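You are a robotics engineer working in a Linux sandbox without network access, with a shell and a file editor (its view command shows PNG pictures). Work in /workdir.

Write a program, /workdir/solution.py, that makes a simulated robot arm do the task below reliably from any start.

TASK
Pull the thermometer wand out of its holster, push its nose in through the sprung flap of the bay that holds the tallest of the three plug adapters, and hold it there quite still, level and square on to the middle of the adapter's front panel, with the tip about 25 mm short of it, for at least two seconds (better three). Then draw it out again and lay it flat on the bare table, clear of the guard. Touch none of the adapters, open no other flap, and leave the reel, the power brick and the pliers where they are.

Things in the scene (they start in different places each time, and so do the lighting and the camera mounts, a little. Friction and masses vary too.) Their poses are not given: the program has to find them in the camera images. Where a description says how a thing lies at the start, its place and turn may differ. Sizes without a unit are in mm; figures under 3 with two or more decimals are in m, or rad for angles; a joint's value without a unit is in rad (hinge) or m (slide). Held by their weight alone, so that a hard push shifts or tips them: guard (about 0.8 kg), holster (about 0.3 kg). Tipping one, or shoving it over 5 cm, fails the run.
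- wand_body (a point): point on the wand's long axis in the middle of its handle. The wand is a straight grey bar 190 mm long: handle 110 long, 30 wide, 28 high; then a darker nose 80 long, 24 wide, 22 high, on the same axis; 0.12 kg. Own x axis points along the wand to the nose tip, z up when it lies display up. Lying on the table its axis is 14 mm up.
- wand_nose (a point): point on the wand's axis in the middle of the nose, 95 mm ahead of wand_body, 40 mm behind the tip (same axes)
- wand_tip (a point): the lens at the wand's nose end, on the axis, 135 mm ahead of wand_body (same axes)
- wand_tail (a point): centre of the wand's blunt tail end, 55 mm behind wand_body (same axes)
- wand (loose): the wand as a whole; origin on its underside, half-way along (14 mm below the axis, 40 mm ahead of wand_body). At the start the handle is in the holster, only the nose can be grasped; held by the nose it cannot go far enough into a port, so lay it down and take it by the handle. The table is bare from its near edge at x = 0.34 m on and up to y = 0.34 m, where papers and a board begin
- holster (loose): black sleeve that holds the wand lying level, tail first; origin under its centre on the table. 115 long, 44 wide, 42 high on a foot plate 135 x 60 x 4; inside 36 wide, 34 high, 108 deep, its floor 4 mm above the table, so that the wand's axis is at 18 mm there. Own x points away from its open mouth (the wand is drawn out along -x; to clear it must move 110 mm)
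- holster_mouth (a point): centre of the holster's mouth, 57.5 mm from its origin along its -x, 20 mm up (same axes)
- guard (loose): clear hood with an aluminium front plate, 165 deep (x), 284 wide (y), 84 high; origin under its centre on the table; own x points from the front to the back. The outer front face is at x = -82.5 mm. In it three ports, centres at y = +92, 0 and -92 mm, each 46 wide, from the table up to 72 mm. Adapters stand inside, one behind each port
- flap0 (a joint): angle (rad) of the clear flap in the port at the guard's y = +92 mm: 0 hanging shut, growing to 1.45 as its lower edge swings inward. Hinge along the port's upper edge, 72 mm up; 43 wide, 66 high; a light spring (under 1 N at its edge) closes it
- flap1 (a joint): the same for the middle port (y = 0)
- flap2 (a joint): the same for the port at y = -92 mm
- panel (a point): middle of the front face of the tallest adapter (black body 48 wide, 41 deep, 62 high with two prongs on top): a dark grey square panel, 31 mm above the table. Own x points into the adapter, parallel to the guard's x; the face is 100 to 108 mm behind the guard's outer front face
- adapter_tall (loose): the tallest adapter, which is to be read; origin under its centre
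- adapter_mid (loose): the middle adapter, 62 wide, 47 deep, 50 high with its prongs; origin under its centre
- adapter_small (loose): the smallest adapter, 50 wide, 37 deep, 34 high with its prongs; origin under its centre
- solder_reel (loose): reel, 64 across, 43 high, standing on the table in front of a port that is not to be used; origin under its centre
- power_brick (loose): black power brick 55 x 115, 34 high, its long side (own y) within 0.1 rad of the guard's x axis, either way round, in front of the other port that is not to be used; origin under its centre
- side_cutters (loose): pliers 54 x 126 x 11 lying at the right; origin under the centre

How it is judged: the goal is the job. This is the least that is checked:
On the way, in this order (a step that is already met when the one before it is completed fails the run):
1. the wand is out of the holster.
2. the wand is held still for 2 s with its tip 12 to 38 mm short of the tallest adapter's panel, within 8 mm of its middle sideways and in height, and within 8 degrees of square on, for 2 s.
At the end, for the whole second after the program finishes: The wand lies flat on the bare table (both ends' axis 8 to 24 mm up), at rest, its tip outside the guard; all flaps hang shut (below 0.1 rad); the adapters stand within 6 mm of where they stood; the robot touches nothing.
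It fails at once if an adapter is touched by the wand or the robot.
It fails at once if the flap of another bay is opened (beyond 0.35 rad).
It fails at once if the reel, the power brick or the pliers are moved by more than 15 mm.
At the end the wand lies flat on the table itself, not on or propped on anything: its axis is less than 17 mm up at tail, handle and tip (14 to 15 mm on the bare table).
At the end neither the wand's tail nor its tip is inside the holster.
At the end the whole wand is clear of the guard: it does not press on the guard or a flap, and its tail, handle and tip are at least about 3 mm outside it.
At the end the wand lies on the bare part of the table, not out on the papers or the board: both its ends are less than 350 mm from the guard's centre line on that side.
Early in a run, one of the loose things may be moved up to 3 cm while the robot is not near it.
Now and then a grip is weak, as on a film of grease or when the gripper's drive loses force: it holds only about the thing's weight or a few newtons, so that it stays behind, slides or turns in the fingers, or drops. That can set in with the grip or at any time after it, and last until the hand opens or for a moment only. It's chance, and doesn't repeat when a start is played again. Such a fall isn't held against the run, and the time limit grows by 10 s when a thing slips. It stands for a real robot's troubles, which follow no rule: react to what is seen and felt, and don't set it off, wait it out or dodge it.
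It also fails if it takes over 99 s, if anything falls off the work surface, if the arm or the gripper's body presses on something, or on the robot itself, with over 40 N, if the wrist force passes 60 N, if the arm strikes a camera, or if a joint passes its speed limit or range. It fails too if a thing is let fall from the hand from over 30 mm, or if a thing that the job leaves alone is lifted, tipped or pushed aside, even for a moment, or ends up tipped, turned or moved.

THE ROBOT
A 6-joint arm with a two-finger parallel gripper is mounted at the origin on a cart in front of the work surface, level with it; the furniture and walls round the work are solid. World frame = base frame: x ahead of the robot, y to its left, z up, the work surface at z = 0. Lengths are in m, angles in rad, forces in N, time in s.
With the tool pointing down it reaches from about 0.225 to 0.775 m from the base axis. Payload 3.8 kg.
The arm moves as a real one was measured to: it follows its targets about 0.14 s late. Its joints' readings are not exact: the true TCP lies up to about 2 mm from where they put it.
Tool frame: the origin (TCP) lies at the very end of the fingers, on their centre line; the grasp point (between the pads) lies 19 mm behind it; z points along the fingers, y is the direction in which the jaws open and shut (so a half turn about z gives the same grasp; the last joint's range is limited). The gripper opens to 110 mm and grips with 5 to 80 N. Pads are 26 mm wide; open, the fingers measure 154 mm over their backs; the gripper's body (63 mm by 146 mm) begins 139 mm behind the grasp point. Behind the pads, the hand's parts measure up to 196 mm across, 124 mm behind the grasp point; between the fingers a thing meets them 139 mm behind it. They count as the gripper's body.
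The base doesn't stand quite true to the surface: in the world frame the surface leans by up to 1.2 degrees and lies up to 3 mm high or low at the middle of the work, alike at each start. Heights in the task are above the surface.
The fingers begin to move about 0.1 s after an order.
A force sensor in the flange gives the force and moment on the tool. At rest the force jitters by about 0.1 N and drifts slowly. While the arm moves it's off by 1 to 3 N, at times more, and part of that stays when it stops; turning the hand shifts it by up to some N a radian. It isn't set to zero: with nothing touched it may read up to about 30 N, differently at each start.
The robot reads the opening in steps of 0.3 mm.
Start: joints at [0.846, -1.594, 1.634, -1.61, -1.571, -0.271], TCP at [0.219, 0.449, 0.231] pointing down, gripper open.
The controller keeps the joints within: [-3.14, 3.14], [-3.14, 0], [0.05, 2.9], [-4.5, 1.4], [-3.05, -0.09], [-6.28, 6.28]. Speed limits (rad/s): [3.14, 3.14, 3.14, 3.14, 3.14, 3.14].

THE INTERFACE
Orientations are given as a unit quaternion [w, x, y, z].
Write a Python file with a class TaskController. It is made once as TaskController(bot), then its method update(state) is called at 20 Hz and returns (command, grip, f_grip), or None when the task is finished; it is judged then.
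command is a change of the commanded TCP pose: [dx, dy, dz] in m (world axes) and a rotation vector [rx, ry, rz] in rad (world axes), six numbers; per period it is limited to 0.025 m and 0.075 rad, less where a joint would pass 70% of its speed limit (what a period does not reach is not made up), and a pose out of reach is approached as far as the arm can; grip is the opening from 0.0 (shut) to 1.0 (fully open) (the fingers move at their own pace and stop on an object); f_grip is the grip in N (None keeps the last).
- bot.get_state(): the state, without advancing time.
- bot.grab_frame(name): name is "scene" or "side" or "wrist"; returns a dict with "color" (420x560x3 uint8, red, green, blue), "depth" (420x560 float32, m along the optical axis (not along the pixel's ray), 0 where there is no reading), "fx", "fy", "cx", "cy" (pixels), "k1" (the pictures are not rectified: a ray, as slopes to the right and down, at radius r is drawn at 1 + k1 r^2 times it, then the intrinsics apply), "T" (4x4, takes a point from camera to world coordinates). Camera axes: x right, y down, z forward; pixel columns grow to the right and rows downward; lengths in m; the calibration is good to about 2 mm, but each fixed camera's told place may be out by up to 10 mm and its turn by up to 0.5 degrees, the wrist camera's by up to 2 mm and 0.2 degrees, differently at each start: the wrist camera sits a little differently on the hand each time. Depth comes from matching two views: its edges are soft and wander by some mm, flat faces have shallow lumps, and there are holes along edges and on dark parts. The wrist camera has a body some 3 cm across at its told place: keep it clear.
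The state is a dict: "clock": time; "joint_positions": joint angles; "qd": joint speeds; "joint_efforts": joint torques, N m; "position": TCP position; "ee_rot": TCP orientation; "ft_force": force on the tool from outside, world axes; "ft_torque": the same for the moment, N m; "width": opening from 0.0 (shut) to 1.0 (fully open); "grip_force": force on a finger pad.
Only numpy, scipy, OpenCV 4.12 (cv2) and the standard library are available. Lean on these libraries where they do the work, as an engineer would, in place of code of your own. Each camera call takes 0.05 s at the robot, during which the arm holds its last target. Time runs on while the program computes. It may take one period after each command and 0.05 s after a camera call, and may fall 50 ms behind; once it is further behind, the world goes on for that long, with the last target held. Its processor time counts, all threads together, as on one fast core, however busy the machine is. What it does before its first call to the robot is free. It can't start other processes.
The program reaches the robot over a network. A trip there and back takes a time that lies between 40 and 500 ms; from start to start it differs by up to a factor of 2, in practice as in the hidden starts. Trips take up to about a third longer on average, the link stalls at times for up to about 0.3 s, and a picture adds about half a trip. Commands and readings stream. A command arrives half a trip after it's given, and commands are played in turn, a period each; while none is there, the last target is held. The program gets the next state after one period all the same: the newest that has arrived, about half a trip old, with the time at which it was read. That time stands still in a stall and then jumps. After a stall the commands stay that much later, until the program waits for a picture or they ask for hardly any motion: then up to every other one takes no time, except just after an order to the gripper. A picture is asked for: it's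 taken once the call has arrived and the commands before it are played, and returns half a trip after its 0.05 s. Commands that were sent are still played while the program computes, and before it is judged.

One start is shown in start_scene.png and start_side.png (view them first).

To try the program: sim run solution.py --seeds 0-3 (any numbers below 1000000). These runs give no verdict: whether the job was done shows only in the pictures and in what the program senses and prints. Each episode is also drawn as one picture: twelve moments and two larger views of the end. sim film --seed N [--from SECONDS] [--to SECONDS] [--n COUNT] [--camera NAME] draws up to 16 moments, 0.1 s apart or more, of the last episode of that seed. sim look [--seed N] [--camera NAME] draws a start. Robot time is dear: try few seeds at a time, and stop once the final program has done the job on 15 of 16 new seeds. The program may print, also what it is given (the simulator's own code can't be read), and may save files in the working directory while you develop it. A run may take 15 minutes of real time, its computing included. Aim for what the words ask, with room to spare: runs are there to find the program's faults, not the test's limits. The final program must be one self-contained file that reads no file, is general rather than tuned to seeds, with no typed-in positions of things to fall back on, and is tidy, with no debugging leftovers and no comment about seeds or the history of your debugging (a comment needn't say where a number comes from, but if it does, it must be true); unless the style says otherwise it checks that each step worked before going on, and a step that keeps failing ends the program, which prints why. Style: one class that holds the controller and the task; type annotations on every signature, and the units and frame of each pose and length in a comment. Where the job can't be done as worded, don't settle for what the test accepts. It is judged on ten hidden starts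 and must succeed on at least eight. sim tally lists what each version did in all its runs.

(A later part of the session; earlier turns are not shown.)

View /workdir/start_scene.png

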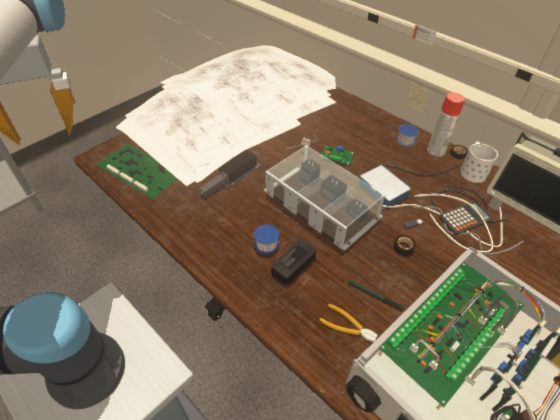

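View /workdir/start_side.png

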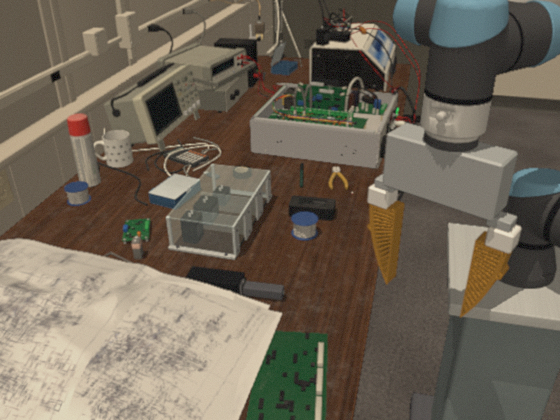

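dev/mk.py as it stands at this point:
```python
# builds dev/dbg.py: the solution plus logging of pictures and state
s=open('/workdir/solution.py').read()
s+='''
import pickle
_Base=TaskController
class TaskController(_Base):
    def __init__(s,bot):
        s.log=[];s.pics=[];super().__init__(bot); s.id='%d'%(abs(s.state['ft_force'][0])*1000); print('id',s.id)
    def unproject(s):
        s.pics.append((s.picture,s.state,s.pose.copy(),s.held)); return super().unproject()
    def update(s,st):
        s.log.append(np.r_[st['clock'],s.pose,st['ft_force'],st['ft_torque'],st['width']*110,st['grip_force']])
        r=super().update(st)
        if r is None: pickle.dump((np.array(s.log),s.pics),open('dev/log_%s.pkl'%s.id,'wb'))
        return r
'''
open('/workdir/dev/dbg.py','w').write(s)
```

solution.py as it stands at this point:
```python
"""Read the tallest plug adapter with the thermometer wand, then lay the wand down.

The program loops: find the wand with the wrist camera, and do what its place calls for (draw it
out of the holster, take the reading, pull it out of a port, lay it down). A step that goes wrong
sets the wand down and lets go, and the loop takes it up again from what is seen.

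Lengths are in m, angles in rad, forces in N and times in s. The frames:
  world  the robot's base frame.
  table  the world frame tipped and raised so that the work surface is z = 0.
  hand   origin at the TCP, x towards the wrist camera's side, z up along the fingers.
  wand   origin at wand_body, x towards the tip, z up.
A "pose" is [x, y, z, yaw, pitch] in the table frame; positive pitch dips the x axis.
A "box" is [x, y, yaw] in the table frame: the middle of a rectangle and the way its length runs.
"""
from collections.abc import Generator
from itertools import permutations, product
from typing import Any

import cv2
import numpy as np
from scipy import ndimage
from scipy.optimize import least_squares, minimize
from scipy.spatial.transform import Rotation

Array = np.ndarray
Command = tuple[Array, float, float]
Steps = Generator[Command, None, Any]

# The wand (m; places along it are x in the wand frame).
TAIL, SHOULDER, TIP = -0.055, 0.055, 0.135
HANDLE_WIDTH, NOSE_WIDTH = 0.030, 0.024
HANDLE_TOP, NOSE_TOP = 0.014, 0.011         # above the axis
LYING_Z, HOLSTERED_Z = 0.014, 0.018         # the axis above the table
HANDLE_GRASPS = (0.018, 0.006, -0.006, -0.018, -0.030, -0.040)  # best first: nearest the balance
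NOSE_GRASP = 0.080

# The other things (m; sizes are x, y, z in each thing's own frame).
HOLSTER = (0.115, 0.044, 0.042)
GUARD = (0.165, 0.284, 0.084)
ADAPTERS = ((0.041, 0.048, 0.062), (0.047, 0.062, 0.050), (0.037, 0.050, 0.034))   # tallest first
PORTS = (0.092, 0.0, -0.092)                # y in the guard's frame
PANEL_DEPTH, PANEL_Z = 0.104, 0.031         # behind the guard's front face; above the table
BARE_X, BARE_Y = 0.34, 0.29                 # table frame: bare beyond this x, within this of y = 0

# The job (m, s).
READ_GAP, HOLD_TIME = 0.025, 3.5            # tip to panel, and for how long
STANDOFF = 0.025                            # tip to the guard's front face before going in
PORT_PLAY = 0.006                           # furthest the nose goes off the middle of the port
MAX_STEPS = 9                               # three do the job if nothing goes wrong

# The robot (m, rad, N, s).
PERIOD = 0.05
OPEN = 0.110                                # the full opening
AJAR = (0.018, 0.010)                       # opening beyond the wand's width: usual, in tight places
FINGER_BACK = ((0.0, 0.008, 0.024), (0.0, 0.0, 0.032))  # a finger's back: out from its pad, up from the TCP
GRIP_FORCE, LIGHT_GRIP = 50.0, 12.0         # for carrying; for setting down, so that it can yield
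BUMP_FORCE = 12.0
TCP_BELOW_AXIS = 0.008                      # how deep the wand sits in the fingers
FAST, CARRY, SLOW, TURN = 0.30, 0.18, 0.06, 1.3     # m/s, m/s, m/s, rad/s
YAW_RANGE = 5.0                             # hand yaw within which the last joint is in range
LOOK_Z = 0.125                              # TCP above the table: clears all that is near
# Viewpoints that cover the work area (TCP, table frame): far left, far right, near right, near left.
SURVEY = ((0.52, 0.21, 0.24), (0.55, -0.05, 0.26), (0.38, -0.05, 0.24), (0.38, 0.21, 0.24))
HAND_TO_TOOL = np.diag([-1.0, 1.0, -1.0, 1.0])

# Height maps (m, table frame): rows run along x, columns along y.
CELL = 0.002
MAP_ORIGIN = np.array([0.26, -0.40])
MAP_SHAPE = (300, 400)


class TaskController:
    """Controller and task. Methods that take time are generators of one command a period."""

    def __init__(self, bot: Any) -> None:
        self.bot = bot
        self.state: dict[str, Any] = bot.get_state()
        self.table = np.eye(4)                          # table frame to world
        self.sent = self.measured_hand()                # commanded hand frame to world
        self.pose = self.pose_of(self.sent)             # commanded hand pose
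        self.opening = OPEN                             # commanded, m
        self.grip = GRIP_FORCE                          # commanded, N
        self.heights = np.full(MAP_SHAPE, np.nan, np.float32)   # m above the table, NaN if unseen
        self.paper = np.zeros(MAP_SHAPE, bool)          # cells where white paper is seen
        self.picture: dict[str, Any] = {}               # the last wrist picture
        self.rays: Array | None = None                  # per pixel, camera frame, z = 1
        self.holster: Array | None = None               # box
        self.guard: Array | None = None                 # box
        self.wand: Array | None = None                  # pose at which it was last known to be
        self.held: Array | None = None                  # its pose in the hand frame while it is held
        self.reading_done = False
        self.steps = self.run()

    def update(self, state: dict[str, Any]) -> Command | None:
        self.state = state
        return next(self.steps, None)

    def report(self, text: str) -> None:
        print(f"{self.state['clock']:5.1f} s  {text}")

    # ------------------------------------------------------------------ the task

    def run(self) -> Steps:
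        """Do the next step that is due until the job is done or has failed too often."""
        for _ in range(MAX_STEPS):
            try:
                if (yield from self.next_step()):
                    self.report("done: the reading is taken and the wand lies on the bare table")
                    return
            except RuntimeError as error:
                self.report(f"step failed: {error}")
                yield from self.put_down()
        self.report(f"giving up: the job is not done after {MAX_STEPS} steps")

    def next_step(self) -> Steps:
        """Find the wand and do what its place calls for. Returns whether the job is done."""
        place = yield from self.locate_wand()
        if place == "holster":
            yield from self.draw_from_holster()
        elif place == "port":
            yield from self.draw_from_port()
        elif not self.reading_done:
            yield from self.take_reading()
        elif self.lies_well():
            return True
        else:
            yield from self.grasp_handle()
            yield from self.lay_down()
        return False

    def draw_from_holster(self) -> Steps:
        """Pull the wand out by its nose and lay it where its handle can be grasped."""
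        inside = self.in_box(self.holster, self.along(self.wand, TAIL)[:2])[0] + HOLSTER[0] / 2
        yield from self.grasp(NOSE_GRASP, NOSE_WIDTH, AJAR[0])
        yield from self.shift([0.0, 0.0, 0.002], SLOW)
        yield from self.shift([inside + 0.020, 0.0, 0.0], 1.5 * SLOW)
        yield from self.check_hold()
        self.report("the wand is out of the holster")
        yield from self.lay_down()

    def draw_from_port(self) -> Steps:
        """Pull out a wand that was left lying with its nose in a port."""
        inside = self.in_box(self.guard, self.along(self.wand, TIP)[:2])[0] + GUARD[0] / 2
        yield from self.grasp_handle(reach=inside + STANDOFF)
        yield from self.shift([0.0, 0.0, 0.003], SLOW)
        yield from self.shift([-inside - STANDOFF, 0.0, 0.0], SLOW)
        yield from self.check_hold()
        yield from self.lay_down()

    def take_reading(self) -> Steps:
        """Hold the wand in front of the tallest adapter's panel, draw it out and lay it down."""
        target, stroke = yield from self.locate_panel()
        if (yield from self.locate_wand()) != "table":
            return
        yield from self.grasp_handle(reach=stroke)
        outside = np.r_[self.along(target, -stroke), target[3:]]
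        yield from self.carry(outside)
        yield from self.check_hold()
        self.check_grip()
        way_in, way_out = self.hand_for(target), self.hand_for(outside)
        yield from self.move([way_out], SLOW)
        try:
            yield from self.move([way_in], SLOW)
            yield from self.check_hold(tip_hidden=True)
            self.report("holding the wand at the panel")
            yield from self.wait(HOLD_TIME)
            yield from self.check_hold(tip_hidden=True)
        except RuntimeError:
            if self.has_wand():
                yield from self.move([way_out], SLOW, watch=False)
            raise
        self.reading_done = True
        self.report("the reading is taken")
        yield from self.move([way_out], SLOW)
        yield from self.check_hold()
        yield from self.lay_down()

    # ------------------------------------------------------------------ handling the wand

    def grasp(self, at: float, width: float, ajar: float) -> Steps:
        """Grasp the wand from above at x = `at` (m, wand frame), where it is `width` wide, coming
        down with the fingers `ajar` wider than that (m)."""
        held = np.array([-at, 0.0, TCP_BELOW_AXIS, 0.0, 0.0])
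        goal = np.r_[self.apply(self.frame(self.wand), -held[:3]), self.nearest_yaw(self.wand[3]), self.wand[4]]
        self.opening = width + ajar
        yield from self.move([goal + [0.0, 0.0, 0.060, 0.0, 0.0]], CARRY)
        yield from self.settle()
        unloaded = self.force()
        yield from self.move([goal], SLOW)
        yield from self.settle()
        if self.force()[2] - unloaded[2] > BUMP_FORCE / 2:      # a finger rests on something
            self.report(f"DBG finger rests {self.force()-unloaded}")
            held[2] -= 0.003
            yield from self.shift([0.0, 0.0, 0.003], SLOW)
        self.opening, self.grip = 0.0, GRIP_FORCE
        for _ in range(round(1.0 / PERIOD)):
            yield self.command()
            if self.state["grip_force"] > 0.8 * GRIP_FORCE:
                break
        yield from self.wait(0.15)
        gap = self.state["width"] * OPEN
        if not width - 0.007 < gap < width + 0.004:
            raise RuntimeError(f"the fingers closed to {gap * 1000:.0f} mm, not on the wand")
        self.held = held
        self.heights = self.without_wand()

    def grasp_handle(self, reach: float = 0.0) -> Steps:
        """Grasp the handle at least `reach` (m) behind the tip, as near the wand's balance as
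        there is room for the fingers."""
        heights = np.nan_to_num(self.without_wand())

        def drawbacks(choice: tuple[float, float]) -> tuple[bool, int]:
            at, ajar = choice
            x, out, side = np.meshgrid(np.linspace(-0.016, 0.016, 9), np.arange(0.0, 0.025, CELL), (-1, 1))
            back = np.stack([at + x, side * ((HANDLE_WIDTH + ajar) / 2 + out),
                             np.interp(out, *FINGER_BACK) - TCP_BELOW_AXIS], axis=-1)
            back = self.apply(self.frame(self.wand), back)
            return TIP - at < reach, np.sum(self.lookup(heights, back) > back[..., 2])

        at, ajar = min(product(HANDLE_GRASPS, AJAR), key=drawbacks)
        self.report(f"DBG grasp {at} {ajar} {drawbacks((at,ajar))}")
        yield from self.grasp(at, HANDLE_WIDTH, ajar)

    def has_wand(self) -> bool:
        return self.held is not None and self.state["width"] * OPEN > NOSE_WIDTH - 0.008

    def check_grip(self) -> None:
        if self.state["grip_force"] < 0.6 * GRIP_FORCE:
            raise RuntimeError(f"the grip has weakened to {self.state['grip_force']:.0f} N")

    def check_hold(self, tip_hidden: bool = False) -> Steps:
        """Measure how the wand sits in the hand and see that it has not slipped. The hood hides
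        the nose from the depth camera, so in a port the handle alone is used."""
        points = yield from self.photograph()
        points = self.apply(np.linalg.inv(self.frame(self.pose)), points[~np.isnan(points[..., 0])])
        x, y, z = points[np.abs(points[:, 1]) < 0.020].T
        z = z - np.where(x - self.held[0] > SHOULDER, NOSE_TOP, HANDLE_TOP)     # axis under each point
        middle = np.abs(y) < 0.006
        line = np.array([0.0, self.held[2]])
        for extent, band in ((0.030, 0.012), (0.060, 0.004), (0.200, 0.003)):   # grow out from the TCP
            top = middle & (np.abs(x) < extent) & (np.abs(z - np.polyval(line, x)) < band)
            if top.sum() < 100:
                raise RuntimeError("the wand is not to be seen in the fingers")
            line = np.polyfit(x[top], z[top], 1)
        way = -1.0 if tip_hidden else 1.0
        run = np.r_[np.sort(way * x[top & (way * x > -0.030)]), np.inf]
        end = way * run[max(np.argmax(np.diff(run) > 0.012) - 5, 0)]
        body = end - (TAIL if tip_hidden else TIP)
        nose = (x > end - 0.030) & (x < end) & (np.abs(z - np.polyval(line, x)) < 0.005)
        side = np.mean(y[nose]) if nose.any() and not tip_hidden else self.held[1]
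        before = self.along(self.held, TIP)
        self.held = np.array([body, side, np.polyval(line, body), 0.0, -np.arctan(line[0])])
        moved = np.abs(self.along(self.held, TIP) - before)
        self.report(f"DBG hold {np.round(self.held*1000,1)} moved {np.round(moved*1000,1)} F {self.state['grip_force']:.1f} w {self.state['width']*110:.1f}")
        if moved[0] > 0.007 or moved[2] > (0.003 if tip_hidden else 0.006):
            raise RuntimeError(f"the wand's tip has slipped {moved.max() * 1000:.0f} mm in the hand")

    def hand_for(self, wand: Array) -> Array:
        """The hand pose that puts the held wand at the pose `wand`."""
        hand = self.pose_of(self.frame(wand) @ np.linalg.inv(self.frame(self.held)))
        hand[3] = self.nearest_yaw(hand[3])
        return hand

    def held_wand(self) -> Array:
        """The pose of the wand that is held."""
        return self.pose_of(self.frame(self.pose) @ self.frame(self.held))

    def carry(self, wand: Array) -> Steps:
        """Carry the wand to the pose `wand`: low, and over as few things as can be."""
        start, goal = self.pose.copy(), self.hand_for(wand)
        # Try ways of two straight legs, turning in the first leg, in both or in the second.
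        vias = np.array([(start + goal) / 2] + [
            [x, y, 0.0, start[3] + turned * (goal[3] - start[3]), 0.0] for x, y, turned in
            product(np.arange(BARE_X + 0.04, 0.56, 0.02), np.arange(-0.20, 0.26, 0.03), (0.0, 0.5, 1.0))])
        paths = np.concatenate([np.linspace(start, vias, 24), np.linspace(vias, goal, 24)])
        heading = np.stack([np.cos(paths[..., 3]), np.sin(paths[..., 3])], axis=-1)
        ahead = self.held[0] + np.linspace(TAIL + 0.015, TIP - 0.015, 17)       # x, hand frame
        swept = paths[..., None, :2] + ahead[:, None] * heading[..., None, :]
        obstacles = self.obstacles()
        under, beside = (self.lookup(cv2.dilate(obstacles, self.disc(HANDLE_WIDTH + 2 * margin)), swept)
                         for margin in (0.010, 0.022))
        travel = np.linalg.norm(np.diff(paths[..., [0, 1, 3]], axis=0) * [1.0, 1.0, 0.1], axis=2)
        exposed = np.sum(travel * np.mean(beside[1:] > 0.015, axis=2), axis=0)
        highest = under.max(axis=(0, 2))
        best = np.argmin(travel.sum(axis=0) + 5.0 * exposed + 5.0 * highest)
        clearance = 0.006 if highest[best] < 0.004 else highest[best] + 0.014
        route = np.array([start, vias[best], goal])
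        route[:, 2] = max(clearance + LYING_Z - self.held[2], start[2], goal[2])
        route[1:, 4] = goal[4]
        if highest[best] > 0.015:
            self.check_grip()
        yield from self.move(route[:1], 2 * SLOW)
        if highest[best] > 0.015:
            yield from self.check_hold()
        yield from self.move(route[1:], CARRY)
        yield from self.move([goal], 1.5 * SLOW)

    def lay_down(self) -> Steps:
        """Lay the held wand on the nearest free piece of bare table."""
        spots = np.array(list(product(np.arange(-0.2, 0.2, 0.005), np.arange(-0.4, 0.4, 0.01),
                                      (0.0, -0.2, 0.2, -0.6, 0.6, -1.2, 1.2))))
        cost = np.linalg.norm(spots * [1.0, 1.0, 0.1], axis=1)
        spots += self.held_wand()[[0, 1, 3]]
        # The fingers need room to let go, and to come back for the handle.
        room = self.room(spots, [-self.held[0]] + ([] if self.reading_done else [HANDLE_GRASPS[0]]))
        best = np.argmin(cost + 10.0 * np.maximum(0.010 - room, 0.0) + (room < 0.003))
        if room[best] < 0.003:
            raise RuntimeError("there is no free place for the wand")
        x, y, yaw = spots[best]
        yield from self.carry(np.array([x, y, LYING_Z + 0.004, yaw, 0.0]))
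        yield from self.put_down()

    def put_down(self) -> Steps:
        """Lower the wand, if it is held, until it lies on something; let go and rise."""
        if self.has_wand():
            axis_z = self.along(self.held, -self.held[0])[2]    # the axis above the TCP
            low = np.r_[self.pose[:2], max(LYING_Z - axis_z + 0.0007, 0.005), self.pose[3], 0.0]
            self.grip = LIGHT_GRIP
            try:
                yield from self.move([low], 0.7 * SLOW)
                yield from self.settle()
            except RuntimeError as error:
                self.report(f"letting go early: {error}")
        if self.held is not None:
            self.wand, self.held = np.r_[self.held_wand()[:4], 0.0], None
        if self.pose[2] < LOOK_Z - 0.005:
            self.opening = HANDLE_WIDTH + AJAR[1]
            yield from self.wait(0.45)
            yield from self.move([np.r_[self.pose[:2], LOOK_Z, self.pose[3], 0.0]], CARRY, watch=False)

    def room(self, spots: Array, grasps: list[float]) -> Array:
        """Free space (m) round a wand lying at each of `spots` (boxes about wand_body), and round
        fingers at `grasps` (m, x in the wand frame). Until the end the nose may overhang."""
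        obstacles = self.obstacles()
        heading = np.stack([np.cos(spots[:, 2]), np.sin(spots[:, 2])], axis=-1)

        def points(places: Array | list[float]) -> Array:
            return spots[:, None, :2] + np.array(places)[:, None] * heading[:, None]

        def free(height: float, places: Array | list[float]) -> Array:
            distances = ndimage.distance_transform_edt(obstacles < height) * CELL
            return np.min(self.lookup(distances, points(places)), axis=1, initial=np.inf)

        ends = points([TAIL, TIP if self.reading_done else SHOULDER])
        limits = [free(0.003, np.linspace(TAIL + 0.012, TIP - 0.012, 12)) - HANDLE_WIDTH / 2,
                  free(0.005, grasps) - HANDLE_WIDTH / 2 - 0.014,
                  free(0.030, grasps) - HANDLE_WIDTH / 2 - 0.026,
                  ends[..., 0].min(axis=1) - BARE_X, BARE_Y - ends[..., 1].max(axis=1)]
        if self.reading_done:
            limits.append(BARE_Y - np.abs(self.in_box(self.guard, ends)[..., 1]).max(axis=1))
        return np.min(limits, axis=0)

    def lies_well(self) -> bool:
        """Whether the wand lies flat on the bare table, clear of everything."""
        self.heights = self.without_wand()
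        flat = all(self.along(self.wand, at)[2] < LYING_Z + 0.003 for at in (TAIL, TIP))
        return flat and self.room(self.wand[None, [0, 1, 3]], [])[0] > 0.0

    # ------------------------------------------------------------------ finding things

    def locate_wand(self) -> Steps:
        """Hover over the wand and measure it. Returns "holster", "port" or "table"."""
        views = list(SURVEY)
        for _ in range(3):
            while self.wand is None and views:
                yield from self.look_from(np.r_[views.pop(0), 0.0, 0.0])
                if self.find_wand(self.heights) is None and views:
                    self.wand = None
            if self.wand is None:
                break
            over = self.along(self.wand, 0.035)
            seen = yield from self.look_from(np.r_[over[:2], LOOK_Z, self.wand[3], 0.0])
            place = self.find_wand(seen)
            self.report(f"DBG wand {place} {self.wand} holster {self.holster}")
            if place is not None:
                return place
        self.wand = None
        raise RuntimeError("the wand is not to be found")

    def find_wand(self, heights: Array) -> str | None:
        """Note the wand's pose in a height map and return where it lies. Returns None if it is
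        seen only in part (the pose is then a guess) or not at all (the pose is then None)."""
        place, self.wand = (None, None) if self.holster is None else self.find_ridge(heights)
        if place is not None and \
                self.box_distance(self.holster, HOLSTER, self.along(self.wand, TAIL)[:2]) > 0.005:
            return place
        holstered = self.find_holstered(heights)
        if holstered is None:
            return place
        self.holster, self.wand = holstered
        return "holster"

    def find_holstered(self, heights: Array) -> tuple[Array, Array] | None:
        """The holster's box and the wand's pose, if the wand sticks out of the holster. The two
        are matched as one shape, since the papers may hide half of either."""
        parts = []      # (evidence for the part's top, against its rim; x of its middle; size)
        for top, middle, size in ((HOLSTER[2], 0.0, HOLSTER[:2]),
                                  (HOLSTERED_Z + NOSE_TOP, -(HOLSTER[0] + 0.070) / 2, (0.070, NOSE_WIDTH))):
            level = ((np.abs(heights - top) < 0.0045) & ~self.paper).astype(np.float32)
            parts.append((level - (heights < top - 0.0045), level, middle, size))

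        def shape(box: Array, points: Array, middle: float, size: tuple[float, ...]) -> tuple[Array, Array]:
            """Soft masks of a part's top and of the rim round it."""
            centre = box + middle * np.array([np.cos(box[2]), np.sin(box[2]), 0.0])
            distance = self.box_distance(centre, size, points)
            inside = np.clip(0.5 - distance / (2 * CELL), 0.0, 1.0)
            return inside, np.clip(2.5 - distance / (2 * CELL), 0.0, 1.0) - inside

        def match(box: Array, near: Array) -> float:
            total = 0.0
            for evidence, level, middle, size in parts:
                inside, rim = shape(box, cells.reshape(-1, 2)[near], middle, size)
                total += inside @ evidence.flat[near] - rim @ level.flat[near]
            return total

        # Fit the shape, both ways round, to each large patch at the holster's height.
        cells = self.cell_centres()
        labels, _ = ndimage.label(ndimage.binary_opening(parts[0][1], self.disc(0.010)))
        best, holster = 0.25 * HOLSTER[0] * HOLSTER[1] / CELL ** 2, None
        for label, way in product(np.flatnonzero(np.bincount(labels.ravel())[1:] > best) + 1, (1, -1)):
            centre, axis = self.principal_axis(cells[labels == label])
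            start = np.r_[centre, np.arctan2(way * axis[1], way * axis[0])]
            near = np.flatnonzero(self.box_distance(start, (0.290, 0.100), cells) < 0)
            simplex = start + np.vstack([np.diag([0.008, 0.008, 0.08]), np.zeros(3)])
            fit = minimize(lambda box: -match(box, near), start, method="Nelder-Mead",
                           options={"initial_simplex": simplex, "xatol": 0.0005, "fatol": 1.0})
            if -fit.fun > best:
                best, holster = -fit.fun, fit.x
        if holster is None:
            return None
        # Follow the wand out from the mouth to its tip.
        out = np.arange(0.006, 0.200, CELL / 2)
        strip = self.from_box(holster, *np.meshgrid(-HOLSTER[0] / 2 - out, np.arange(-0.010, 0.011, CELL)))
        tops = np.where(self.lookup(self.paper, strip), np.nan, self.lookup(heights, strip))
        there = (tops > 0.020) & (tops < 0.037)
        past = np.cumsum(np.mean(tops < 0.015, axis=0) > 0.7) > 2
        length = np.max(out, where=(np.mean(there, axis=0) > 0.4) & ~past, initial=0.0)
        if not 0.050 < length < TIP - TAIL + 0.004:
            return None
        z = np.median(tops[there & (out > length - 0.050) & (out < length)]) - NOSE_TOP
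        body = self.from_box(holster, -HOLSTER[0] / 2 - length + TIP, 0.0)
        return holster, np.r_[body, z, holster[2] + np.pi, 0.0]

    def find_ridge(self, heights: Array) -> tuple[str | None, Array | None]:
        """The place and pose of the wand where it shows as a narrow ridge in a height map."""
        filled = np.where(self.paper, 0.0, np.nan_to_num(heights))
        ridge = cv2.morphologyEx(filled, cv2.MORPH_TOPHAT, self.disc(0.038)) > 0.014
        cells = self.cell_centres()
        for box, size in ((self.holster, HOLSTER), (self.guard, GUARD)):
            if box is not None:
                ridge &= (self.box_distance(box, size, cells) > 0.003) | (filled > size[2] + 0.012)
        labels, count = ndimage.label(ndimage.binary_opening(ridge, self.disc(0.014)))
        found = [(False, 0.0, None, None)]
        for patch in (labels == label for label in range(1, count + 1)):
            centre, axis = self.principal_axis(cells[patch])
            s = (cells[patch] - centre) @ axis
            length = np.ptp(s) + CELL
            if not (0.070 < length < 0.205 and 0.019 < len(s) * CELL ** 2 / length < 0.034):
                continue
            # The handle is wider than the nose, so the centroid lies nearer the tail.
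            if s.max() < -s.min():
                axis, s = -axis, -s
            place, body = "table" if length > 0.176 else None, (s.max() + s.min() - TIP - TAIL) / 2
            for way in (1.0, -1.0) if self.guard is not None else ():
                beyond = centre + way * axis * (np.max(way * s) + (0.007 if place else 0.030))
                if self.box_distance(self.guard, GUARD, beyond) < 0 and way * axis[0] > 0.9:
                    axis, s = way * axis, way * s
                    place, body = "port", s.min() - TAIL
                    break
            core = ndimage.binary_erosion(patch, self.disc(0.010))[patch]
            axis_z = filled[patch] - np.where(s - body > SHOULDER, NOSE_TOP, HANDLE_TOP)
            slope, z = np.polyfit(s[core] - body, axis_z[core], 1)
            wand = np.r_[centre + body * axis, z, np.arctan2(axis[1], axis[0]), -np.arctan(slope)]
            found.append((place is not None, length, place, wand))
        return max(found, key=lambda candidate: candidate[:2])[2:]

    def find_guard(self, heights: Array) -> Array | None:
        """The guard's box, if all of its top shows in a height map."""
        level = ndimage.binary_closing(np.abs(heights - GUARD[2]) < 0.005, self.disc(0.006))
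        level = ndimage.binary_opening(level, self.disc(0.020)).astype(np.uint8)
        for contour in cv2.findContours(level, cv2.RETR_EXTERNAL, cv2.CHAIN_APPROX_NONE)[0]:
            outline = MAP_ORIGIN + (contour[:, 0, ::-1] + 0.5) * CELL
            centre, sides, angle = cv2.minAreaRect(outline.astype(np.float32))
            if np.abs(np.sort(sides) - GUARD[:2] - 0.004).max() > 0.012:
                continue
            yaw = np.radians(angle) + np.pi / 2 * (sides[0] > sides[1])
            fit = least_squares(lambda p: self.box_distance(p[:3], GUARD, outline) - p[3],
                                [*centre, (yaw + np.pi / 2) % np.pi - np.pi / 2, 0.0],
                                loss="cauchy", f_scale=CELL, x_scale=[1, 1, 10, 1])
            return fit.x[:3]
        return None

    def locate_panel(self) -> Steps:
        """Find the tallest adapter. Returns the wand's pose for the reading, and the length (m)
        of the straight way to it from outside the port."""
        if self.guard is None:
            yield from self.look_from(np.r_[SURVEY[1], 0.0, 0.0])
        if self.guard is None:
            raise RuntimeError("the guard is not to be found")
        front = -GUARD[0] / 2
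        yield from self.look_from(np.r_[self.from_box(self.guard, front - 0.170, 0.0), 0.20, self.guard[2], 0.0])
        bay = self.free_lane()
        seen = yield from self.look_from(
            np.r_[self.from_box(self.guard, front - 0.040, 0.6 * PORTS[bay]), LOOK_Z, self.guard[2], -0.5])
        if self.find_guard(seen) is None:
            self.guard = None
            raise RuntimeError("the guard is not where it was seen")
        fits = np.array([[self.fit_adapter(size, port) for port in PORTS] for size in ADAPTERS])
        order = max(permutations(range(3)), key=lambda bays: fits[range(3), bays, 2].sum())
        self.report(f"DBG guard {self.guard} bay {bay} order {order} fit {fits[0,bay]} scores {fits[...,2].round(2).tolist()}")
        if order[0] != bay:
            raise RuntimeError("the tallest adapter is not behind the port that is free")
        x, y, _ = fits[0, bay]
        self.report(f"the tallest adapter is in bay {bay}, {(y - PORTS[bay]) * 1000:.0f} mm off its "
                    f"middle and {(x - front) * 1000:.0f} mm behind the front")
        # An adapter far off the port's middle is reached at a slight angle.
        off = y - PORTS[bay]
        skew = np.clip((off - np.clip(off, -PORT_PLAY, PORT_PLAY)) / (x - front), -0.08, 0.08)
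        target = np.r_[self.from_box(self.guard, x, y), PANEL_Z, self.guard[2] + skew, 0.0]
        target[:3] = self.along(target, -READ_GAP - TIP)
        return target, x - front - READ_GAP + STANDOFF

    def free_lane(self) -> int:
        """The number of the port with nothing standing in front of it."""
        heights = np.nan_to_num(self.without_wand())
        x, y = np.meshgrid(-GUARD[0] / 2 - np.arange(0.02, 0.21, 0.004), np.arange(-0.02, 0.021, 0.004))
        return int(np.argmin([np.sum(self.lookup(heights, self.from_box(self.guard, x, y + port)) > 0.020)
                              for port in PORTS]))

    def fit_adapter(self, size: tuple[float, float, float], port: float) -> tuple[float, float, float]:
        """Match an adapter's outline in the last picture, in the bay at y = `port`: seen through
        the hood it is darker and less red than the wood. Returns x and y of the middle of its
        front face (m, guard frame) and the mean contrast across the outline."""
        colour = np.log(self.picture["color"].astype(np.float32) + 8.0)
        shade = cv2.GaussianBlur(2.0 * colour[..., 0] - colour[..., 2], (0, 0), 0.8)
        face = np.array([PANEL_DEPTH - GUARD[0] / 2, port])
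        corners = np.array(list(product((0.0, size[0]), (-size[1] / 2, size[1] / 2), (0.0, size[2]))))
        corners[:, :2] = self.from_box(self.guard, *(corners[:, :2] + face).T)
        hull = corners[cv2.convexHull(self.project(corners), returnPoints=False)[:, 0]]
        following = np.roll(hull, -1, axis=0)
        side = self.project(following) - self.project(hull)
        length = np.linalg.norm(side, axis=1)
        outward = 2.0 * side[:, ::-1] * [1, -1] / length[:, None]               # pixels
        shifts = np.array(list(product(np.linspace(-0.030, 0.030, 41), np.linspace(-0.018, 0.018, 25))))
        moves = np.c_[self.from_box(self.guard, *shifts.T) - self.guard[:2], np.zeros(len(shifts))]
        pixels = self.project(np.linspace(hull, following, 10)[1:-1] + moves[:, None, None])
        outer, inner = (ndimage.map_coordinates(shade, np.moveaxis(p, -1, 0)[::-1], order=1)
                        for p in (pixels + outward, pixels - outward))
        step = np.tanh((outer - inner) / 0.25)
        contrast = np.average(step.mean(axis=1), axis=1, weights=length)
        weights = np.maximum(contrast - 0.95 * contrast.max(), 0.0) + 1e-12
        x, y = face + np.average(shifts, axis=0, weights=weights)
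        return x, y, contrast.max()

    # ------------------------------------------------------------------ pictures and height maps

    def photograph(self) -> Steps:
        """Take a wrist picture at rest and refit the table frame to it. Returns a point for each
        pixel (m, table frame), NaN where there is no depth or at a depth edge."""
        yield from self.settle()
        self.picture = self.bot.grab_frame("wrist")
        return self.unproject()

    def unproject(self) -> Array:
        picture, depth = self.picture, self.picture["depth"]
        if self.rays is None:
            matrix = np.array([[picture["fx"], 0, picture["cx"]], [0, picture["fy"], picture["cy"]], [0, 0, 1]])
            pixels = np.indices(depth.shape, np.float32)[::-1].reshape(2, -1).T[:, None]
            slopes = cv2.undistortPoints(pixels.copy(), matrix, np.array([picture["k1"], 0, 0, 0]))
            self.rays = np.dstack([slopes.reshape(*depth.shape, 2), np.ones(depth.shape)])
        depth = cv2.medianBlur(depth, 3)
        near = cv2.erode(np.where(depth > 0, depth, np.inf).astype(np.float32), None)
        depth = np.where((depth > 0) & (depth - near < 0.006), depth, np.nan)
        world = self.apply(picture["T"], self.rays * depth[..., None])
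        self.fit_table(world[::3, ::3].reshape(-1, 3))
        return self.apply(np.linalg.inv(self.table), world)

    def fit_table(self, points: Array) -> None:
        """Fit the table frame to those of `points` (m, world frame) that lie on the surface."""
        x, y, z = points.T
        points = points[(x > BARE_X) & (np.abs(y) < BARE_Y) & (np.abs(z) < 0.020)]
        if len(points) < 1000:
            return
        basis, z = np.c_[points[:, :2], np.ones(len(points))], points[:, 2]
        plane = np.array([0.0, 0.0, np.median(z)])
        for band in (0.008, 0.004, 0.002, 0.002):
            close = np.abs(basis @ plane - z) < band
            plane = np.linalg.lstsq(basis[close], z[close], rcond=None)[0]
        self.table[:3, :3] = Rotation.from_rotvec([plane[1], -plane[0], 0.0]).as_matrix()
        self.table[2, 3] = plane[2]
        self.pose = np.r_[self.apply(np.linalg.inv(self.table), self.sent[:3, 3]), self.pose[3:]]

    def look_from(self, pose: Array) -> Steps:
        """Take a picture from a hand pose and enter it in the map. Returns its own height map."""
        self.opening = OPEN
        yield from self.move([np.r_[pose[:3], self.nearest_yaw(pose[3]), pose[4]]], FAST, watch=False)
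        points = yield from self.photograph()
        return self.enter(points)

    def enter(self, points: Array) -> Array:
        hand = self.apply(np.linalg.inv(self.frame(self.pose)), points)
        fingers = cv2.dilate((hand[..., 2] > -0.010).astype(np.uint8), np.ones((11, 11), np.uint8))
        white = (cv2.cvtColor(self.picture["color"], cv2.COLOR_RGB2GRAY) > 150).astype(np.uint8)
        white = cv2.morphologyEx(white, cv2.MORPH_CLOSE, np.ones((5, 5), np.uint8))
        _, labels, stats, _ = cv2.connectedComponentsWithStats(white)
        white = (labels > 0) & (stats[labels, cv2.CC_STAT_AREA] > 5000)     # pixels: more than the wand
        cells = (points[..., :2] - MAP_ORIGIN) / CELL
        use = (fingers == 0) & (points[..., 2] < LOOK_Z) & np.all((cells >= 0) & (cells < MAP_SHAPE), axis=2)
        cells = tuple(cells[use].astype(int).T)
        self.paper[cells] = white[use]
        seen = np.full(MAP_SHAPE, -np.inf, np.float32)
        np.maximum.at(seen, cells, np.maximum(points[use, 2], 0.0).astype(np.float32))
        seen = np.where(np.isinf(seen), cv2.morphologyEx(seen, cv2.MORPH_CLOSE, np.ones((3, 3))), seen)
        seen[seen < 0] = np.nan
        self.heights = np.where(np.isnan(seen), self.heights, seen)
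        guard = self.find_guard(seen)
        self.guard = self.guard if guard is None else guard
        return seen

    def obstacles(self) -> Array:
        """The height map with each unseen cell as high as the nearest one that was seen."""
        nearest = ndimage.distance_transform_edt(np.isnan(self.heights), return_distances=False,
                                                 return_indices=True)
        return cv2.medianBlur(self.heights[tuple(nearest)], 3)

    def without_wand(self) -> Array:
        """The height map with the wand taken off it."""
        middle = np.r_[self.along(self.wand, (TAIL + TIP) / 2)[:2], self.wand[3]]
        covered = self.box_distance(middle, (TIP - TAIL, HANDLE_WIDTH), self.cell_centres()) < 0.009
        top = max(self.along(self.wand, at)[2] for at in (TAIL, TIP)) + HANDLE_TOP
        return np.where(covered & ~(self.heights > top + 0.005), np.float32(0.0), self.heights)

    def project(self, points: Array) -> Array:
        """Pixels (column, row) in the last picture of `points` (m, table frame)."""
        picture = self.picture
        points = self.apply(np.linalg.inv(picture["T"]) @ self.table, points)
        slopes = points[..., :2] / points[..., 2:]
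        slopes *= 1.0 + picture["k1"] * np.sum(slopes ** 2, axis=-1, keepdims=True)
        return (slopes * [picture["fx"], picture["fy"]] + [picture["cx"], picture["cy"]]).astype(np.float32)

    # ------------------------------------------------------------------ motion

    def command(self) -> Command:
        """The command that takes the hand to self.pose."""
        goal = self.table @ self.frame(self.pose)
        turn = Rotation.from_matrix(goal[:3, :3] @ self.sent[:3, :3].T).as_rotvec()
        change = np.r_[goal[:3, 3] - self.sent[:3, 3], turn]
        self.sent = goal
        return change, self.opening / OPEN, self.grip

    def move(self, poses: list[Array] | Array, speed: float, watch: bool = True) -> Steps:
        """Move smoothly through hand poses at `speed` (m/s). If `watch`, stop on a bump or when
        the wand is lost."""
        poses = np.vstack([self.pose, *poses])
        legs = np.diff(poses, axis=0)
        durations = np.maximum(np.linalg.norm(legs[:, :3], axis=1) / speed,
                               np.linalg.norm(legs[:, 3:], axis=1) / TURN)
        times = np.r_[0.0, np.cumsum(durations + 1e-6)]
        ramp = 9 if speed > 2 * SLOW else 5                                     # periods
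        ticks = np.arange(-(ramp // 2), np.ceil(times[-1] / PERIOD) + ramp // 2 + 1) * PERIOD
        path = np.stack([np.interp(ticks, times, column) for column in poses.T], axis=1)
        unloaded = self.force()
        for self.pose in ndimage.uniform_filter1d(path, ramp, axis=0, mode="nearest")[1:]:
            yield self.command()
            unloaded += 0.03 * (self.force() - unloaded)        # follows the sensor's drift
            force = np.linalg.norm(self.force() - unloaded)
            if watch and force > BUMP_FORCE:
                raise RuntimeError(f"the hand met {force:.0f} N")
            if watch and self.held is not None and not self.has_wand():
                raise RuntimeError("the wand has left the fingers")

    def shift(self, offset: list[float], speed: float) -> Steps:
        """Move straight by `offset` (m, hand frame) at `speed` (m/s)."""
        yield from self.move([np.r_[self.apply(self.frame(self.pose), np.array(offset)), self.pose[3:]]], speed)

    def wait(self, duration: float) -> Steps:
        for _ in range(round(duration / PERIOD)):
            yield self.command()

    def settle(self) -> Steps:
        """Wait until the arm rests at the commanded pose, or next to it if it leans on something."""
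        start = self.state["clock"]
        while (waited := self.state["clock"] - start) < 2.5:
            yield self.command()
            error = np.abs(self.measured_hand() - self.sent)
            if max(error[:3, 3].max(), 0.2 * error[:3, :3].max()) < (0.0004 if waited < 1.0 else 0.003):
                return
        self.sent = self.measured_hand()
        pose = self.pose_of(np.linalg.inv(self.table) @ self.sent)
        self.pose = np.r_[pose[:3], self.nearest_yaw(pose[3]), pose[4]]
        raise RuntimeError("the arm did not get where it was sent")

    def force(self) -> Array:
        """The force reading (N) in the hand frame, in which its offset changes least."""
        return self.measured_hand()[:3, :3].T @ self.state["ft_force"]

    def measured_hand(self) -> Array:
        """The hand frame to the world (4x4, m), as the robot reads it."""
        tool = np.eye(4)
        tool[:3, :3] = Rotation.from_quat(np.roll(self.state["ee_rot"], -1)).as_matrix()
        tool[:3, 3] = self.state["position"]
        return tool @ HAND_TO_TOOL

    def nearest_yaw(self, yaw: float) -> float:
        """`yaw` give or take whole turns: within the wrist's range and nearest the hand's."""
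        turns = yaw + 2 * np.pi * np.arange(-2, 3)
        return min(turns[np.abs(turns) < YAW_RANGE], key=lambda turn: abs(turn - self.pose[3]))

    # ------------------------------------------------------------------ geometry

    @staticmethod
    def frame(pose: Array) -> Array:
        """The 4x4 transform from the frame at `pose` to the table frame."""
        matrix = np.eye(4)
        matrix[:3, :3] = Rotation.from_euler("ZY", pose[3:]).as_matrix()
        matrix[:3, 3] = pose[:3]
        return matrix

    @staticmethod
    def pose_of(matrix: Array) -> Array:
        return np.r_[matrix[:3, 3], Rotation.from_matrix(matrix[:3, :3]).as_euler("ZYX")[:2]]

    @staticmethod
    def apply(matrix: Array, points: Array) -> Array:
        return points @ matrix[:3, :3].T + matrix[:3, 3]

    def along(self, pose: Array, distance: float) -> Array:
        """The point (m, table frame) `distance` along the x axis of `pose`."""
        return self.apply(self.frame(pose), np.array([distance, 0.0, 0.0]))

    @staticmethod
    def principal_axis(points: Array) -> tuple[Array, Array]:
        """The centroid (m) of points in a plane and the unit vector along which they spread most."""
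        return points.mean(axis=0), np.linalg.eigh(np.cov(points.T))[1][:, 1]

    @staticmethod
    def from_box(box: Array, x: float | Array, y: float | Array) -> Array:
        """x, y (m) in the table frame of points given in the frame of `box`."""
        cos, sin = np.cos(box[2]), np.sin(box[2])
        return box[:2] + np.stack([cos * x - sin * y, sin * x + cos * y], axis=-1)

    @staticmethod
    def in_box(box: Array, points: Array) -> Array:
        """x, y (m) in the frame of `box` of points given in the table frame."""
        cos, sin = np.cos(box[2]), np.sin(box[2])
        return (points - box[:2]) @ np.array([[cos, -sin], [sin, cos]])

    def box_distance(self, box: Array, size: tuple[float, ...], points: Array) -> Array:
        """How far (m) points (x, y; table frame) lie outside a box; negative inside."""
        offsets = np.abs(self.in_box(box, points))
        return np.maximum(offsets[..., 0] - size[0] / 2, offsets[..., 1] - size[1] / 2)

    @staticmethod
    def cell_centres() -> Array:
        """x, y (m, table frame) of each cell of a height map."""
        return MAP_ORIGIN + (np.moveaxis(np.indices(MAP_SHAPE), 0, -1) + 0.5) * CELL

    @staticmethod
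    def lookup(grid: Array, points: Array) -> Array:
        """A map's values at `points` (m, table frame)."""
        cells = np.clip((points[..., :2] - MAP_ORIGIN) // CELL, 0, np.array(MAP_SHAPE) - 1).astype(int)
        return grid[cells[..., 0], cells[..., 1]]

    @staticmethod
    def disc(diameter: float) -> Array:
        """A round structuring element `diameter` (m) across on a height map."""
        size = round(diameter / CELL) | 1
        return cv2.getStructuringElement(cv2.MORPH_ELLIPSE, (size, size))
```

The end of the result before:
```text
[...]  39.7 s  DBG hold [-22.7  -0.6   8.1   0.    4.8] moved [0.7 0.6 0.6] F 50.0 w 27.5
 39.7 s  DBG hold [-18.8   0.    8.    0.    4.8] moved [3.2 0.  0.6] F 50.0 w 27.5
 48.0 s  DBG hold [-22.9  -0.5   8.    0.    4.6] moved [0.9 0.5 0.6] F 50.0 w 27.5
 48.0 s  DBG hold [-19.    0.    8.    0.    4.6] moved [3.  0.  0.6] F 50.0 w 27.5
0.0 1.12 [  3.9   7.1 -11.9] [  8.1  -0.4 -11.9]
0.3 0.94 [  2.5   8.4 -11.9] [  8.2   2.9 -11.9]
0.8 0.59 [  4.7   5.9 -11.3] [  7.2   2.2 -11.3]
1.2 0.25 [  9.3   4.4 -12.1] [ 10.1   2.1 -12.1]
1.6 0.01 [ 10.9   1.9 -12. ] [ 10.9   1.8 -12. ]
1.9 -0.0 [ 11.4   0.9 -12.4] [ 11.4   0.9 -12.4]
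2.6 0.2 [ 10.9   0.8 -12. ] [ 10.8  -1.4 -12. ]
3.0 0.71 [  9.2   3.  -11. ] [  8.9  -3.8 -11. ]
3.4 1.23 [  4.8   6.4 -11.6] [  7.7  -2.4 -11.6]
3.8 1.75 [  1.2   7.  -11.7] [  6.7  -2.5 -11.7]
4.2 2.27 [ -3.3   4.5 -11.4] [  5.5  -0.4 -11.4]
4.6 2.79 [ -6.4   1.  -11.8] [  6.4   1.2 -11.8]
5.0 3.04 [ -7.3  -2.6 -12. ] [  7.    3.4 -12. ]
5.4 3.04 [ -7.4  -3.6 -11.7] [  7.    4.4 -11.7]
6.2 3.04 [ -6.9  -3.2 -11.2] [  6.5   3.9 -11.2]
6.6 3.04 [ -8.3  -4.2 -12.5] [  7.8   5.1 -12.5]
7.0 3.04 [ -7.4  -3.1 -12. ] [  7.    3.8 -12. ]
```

```bash
cd /workdir; python3 - <<'E'
s=open('solution.py').read()
def rep(a,b):
    global s
    assert s.count(a)==1,(s.count(a),a)
    s=s.replace(a,b)
rep("self.apply(np.linalg.inv(self.frame(self.pose)), points[~np.isnan(points[..., 0])])","self.apply(np.linalg.inv(self.sent) @ self.table, points[~np.isnan(points[..., 0])])")
rep("        body = end - (TAIL if tip_hidden else TIP)\n","        body = end + way * 0.002 - (TAIL if tip_hidden else TIP)    # soft edges read short\n")
rep('''        before = self.along(self.held, TIP)
''','''        before = self.held
''')
rep("moved = np.abs(self.along(self.held, TIP) - before)","moved = np.max([np.abs(self.along(self.held, at) - self.along(before, at)) for at in (TAIL, TIP)], axis=0)")
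rep("the wand's tip has slipped","the wand has slipped")
rep("GRIP_FORCE, LIGHT_GRIP = 50.0","GRIP_FORCE, LIGHT_GRIP = 60.0")
rep('''self.report(f"DBG wand {place} {self.wand} holster {self.holster}")''','''self.report(f"DBG wand {place} {None if self.wand is None else self.wand.round(3).tolist()}")''')
rep('''DBG guard {self.guard} bay {bay} order {order} fit {fits[0,bay]} scores''','''DBG guard {self.guard.round(4).tolist()} bay {bay} order {order} scores''')
open('solution.py','w').write(s)
E
python3 dev/mk.py; sim run dev/dbg.py --seeds 0,10,23,12; sim tally
```

```text
seed 0: ran (46.98 s, 0.54 s of it while the program computed)
  peaks (forces smoothed over 0.04 s; joint_speed as a share of its limit): {'wrist_N': 2.22, 'joint_speed': 0.57}
  printed:
    id 3890
      5.3 s  DBG wand holster [0.612, 0.236, 0.018, 3.041, 0.0]
     10.9 s  DBG hold [-77.4  -0.4   8.1   0.    1.2] moved [2.6 0.4 0.2] F 60.0 w 21.4
     10.9 s  the wand is out of the holster
     12.1 s  DBG hold [-78.   -0.5   8.2   0.    2. ] moved [0.6 0.1 0.1] F 60.0 w 21.4
     16.3 s  DBG wand table [0.482, 0.238, 0.015, 3.045, 0.004]
     21.3 s  DBG guard [0.6341, -0.0278, -0.1316] bay 1 order (1, 0, 2) scores [[0.57, 0.81, 0.44], [0.83, 0.57, 0.49], [0.57, 0.68, 0.76]]
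     21.3 s  the tallest adapter is in bay 1, 2 mm off its middle and 106 mm behind the front
     24.8 s  DBG wand table [0.481, 0.238, 0.014, 3.04, 0.002]
     24.8 s  DBG grasp 0.018 0.018 (np.False_, np.int64(0))
     31.9 s  DBG hold [-16.5  -0.8   7.8   0.    2.4] moved [1.5 0.8 0.5] F 60.0 w 27.5
     34.7 s  DBG hold [-17.4  -0.8   7.8   0.   -0.9] moved [1.  0.  0.5] F 60.0 w 27.5
     34.7 s  holding the wand at the panel
     38.5 s  DBG hold [-18.5  -0.8   7.8   0.   -1.1] moved [1.1 0.  0.1] F 60.0 w 27.5
     38.5 s  the reading is taken
     40.9 s  DBG hold [-16.4  -0.5   7.8   0.    2.1] moved [2.1 0.2 0.4] F 60.0 w 27.5
     45.3 s  DBG wand table [0.403, 0.007, 0.014, -0.129, 0.002]
     45.3 s  done: the reading is taken and the wand lies on the bare table
seed 10: ran (58.98 s, 0.74 s of it while the program computed)
  peaks (forces smoothed over 0.04 s; joint_speed as a share of its limit): {'wrist_N': 4.08, 'joint_speed': 0.55}
  printed:
    id 2567
      5.6 s  DBG wand holster [0.629, 0.213, 0.018, 3.233, 0.0]
     10.9 s  DBG hold [-78.9   1.4   7.7   0.   -0. ] moved [1.1 1.4 0.3] F 60.0 w 21.4
     10.9 s  the wand is out of the holster
     15.1 s  DBG wand table [0.507, 0.2, 0.014, -3.049, 0.003]
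     21.1 s  DBG guard [0.6977, -0.0779, -0.096] bay 1 order (1, 2, 0) scores [[0.4, 0.87, 0.53], [0.35, 0.62, 0.85], [0.8, 0.7, 0.57]]
     21.1 s  the tallest adapter is in bay 1, 2 mm off its middle and 105 mm behind the front
     24.3 s  DBG wand table [0.508, 0.201, 0.014, -3.046, 0.003]
     24.3 s  DBG grasp 0.018 0.018 (np.False_, np.int64(0))
     28.4 s  DBG hold [-15.9   0.5   7.4   0.    1. ] moved [2.1 0.5 0.7] F 60.0 w 27.5
     30.1 s  step failed: the hand met 12 N
     34.0 s  DBG wand table [0.396, 0.038, 0.014, -1.302, 0.004]
     37.2 s  DBG guard [0.698, -0.0784, -0.098] bay 1 order (1, 2, 0) scores [[0.4, 0.85, 0.52], [0.34, 0.61, 0.84], [0.79, 0.7, 0.56]]
     37.2 s  the tallest adapter is in bay 1, 2 mm off its middle and 105 mm behind the front
     39.2 s  DBG wand table [0.395, 0.039, 0.014, -1.296, 0.003]
     39.2 s  DBG grasp -0.006 0.01 (np.False_, np.int64(0))
     44.5 s  DBG hold [ 6.8 -0.4  7.6  0.   2.9] moved [0.8 0.4 0.8] F 59.9 w 27.5
     47.1 s  DBG hold [ 6.3 -0.4  7.5  0.   1.6] moved [0.5 0.  0.2] F 59.9 w 27.5
     47.1 s  holding the wand at the panel
     50.8 s  DBG hold [ 7.3 -0.4  7.5  0.   2.2] moved [0.9 0.  0.1] F 59.9 w 27.5
     50.8 s  the reading is taken
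     53.2 s  DBG hold [ 7.4 -0.3  7.6  0.   3.2] moved [0.1 0.1 0.2] F 59.9 w 27.5
     57.5 s  DBG wand table [0.456, -0.05, 0.014, -0.11, 0.002]
     57.5 s  done: the reading is taken and the wand lies on the bare table
seed 23: ran (72.83 s, 1.13 s of it while the program computed)
  peaks (forces smoothed over 0.04 s; joint_speed as a share of its limit): {'wrist_N': 26.48, 'joint_speed': 0.59}
  printed:
    id 9656
      5.6 s  DBG wand holster [0.59, 0.245, 0.018, 3.232, 0.0]
     11.3 s  DBG hold [-78.6  -0.4   8.3   0.    2. ] moved [1.4 0.4 0.4] F 60.0 w 21.4
     11.3 s  the wand is out of the holster
     15.6 s  DBG wand table [0.466, 0.234, 0.014, -3.055, 0.002]
     20.3 s  DBG guard [0.6209, 0.0091, -0.1071] bay 2 order (2, 0, 1) scores [[0.66, 0.44, 0.83], [0.72, 0.34, 0.69], [0.46, 0.75, 0.66]]
     20.3 s  the tallest adapter is in bay 2, 0 mm off its middle and 103 mm behind the front
     23.6 s  DBG wand table [0.465, 0.234, 0.014, -3.055, 0.002]
     23.6 s  DBG grasp 0.018 0.018 (np.False_, np.int64(0))
     27.8 s  DBG hold [-16.6  -0.4   7.7   0.    1.1] moved [1.4 0.4 0.4] F 60.0 w 27.5
     29.8 s  step failed: the hand met 13 N
     31.1 s  letting go early: the hand met 27 N
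     33.4 s  DBG wand table [0.428, -0.048, 0.038, -1.782, 0.203]
     37.1 s  DBG guard [0.6208, 0.009, -0.1038] bay 2 order (2, 0, 1) scores [[0.66, 0.44, 0.83], [0.72, 0.35, 0.7], [0.47, 0.75, 0.66]]
     37.1 s  the tallest adapter is in bay 2, 0 mm off its middle and 103 mm behind the front
     39.6 s  DBG wand table [0.429, -0.048, 0.038, -1.776, 0.203]
     39.6 s  DBG grasp 0.018 0.018 (np.False_, np.int64(0))
     43.5 s  DBG hold [-17.5  -1.1   7.6   0.    1.6] moved [0.5 1.1 0.6] F 60.1 w 27.5
     44.9 s  step failed: the hand met 12 N
     48.7 s  DBG wand table [0.377, -0.074, 0.014, -0.505, 0.002]
     51.6 s  DBG guard [0.6208, 0.0091, -0.1065] bay 2 order (2, 0, 1) scores [[0.66, 0.44, 0.82], [0.72, 0.35, 0.7], [0.46, 0.75, 0.67]]
     51.6 s  the tallest adapter is in bay 2, 0 mm off its middle and 103 mm behind the front
     53.1 s  DBG wand table [0.376, -0.074, 0.014, -0.506, 0.003]
     53.1 s  DBG grasp 0.018 0.018 (np.False_, np.int64(0))
     57.7 s  DBG hold [-16.6  -0.7   7.8   0.    1.4] moved [1.4 0.7 0.4] F 60.0 w 27.5
     60.4 s  DBG hold [-17.1  -0.7   7.8   0.   -1.2] moved [0.5 0.  0.3] F 60.0 w 27.5
     60.4 s  holding the wand at the panel
     64.1 s  DBG hold [-16.2  -0.7   7.8   0.   -1.1] moved [1.  0.  0.1] F 60.0 w 27.5
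     64.1 s  the reading is taken
     66.5 s  DBG hold [-16.5  -0.5   7.8   0.    1.9] moved [0.3 0.2 0.4] F 60.0 w 27.5
     71.2 s  DBG wand table [0.395, -0.056, 0.014, -0.708, 0.002]
     71.2 s  done: the reading is taken and the wand lies on the bare table
seed 12: ran (55.07 s, 0.8 s of it while the program computed)
  peaks (forces smoothed over 0.04 s; joint_speed as a share of its limit): {'wrist_N': 2.18, 'joint_speed': 0.55}
  printed:
    id 3311
      5.5 s  DBG wand holster [0.524, 0.202, 0.018, 3.289, 0.0]
     10.8 s  DBG hold [-78.1   0.1   8.6   0.    0.7] moved [1.9 0.1 0.6] F 60.0 w 21.4
     10.8 s  the wand is out of the holster
     14.9 s  DBG wand table [0.407, 0.183, 0.014, -3.001, 0.003]
     19.6 s  DBG guard [0.6763, -0.0261, -0.0894] bay 0 order (0, 2, 1) scores [[0.88, 0.5, 0.59], [0.63, 0.41, 0.86], [0.65, 0.85, 0.53]]
     19.6 s  the tallest adapter is in bay 0, -1 mm off its middle and 105 mm behind the front
     22.9 s  DBG wand table [0.408, 0.183, 0.015, -2.999, 0.002]
     22.9 s  DBG grasp 0.018 0.018 (np.False_, np.int64(0))
     28.3 s  step failed: the hand met 12 N
     31.4 s  DBG wand table [0.414, 0.142, 0.015, -0.726, 0.004]
     34.3 s  DBG guard [0.6762, -0.0263, -0.089] bay 0 order (0, 2, 1) scores [[0.89, 0.49, 0.59], [0.64, 0.42, 0.87], [0.66, 0.85, 0.52]]
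     34.3 s  the tallest adapter is in bay 0, -1 mm off its middle and 105 mm behind the front
     35.9 s  DBG wand table [0.413, 0.142, 0.015, -0.729, 0.004]
     35.9 s  DBG grasp 0.018 0.018 (np.False_, np.int64(0))
     40.6 s  DBG hold [-16.    0.2   8.3   0.    2.2] moved [2.  0.2 0.4] F 60.0 w 26.4
     43.2 s  DBG hold [-18.5   0.2   8.4   0.    3.2] moved [2.5 0.  0.1] F 60.0 w 26.4
     43.2 s  holding the wand at the panel
     47.0 s  DBG hold [-17.2   0.2   8.4   0.    4.5] moved [1.3 0.  0.1] F 60.0 w 26.4
     47.0 s  the reading is taken
     49.3 s  DBG hold [-14.9   0.2   8.3   0.    2.1] moved [2.3 0.  0.2] F 60.0 w 26.4
     53.5 s  DBG wand table [0.441, 0.086, 0.015, -0.091, 0.003]
     53.5 s  done: the reading is taken and the wand lies on the bare table
seed 0 drawn, picture: /workdir/pics/film_18_0.png
seed 10 drawn, picture: /workdir/pics/film_18_10.png
seed 12 drawn, picture: /workdir/pics/film_18_12.png
seed 23 drawn, picture: /workdir/pics/film_18_23.png
4 run
version 1, dev/cap.py: 2 runs, on seeds 0-1; peak wrist force 0 N, highest fall 0 mm, largest shift of a thing to be left alone 0 mm
version 2, dev/cap.py: 4 runs, on seeds 0-3; peak wrist force 1 N, highest fall 0 mm, largest shift of a thing to be left alone 0 mm
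version 3, dev/cap.py: 3 runs, on seeds 7,19,23; peak wrist force 1 N, highest fall 0 mm, largest shift of a thing to be left alone 0 mm
version 4, dev/dbg.py: 1 runs, on seeds 2; peak wrist force 8 N, highest fall 0 mm, largest shift of a thing to be left alone 0 mm
version 5, dev/dbg.py: 4 runs, on seeds 0,3,10,19; peak wrist force 26 N, highest fall 0 mm, largest shift of a thing to be left alone 8 mm
version 6, dev/dbg.py: 4 runs, on seeds 0,10,12,23; peak wrist force 26 N, highest fall 0 mm, largest shift of a thing to be left alone 8 mm
The program as it stands hasn't run.
```

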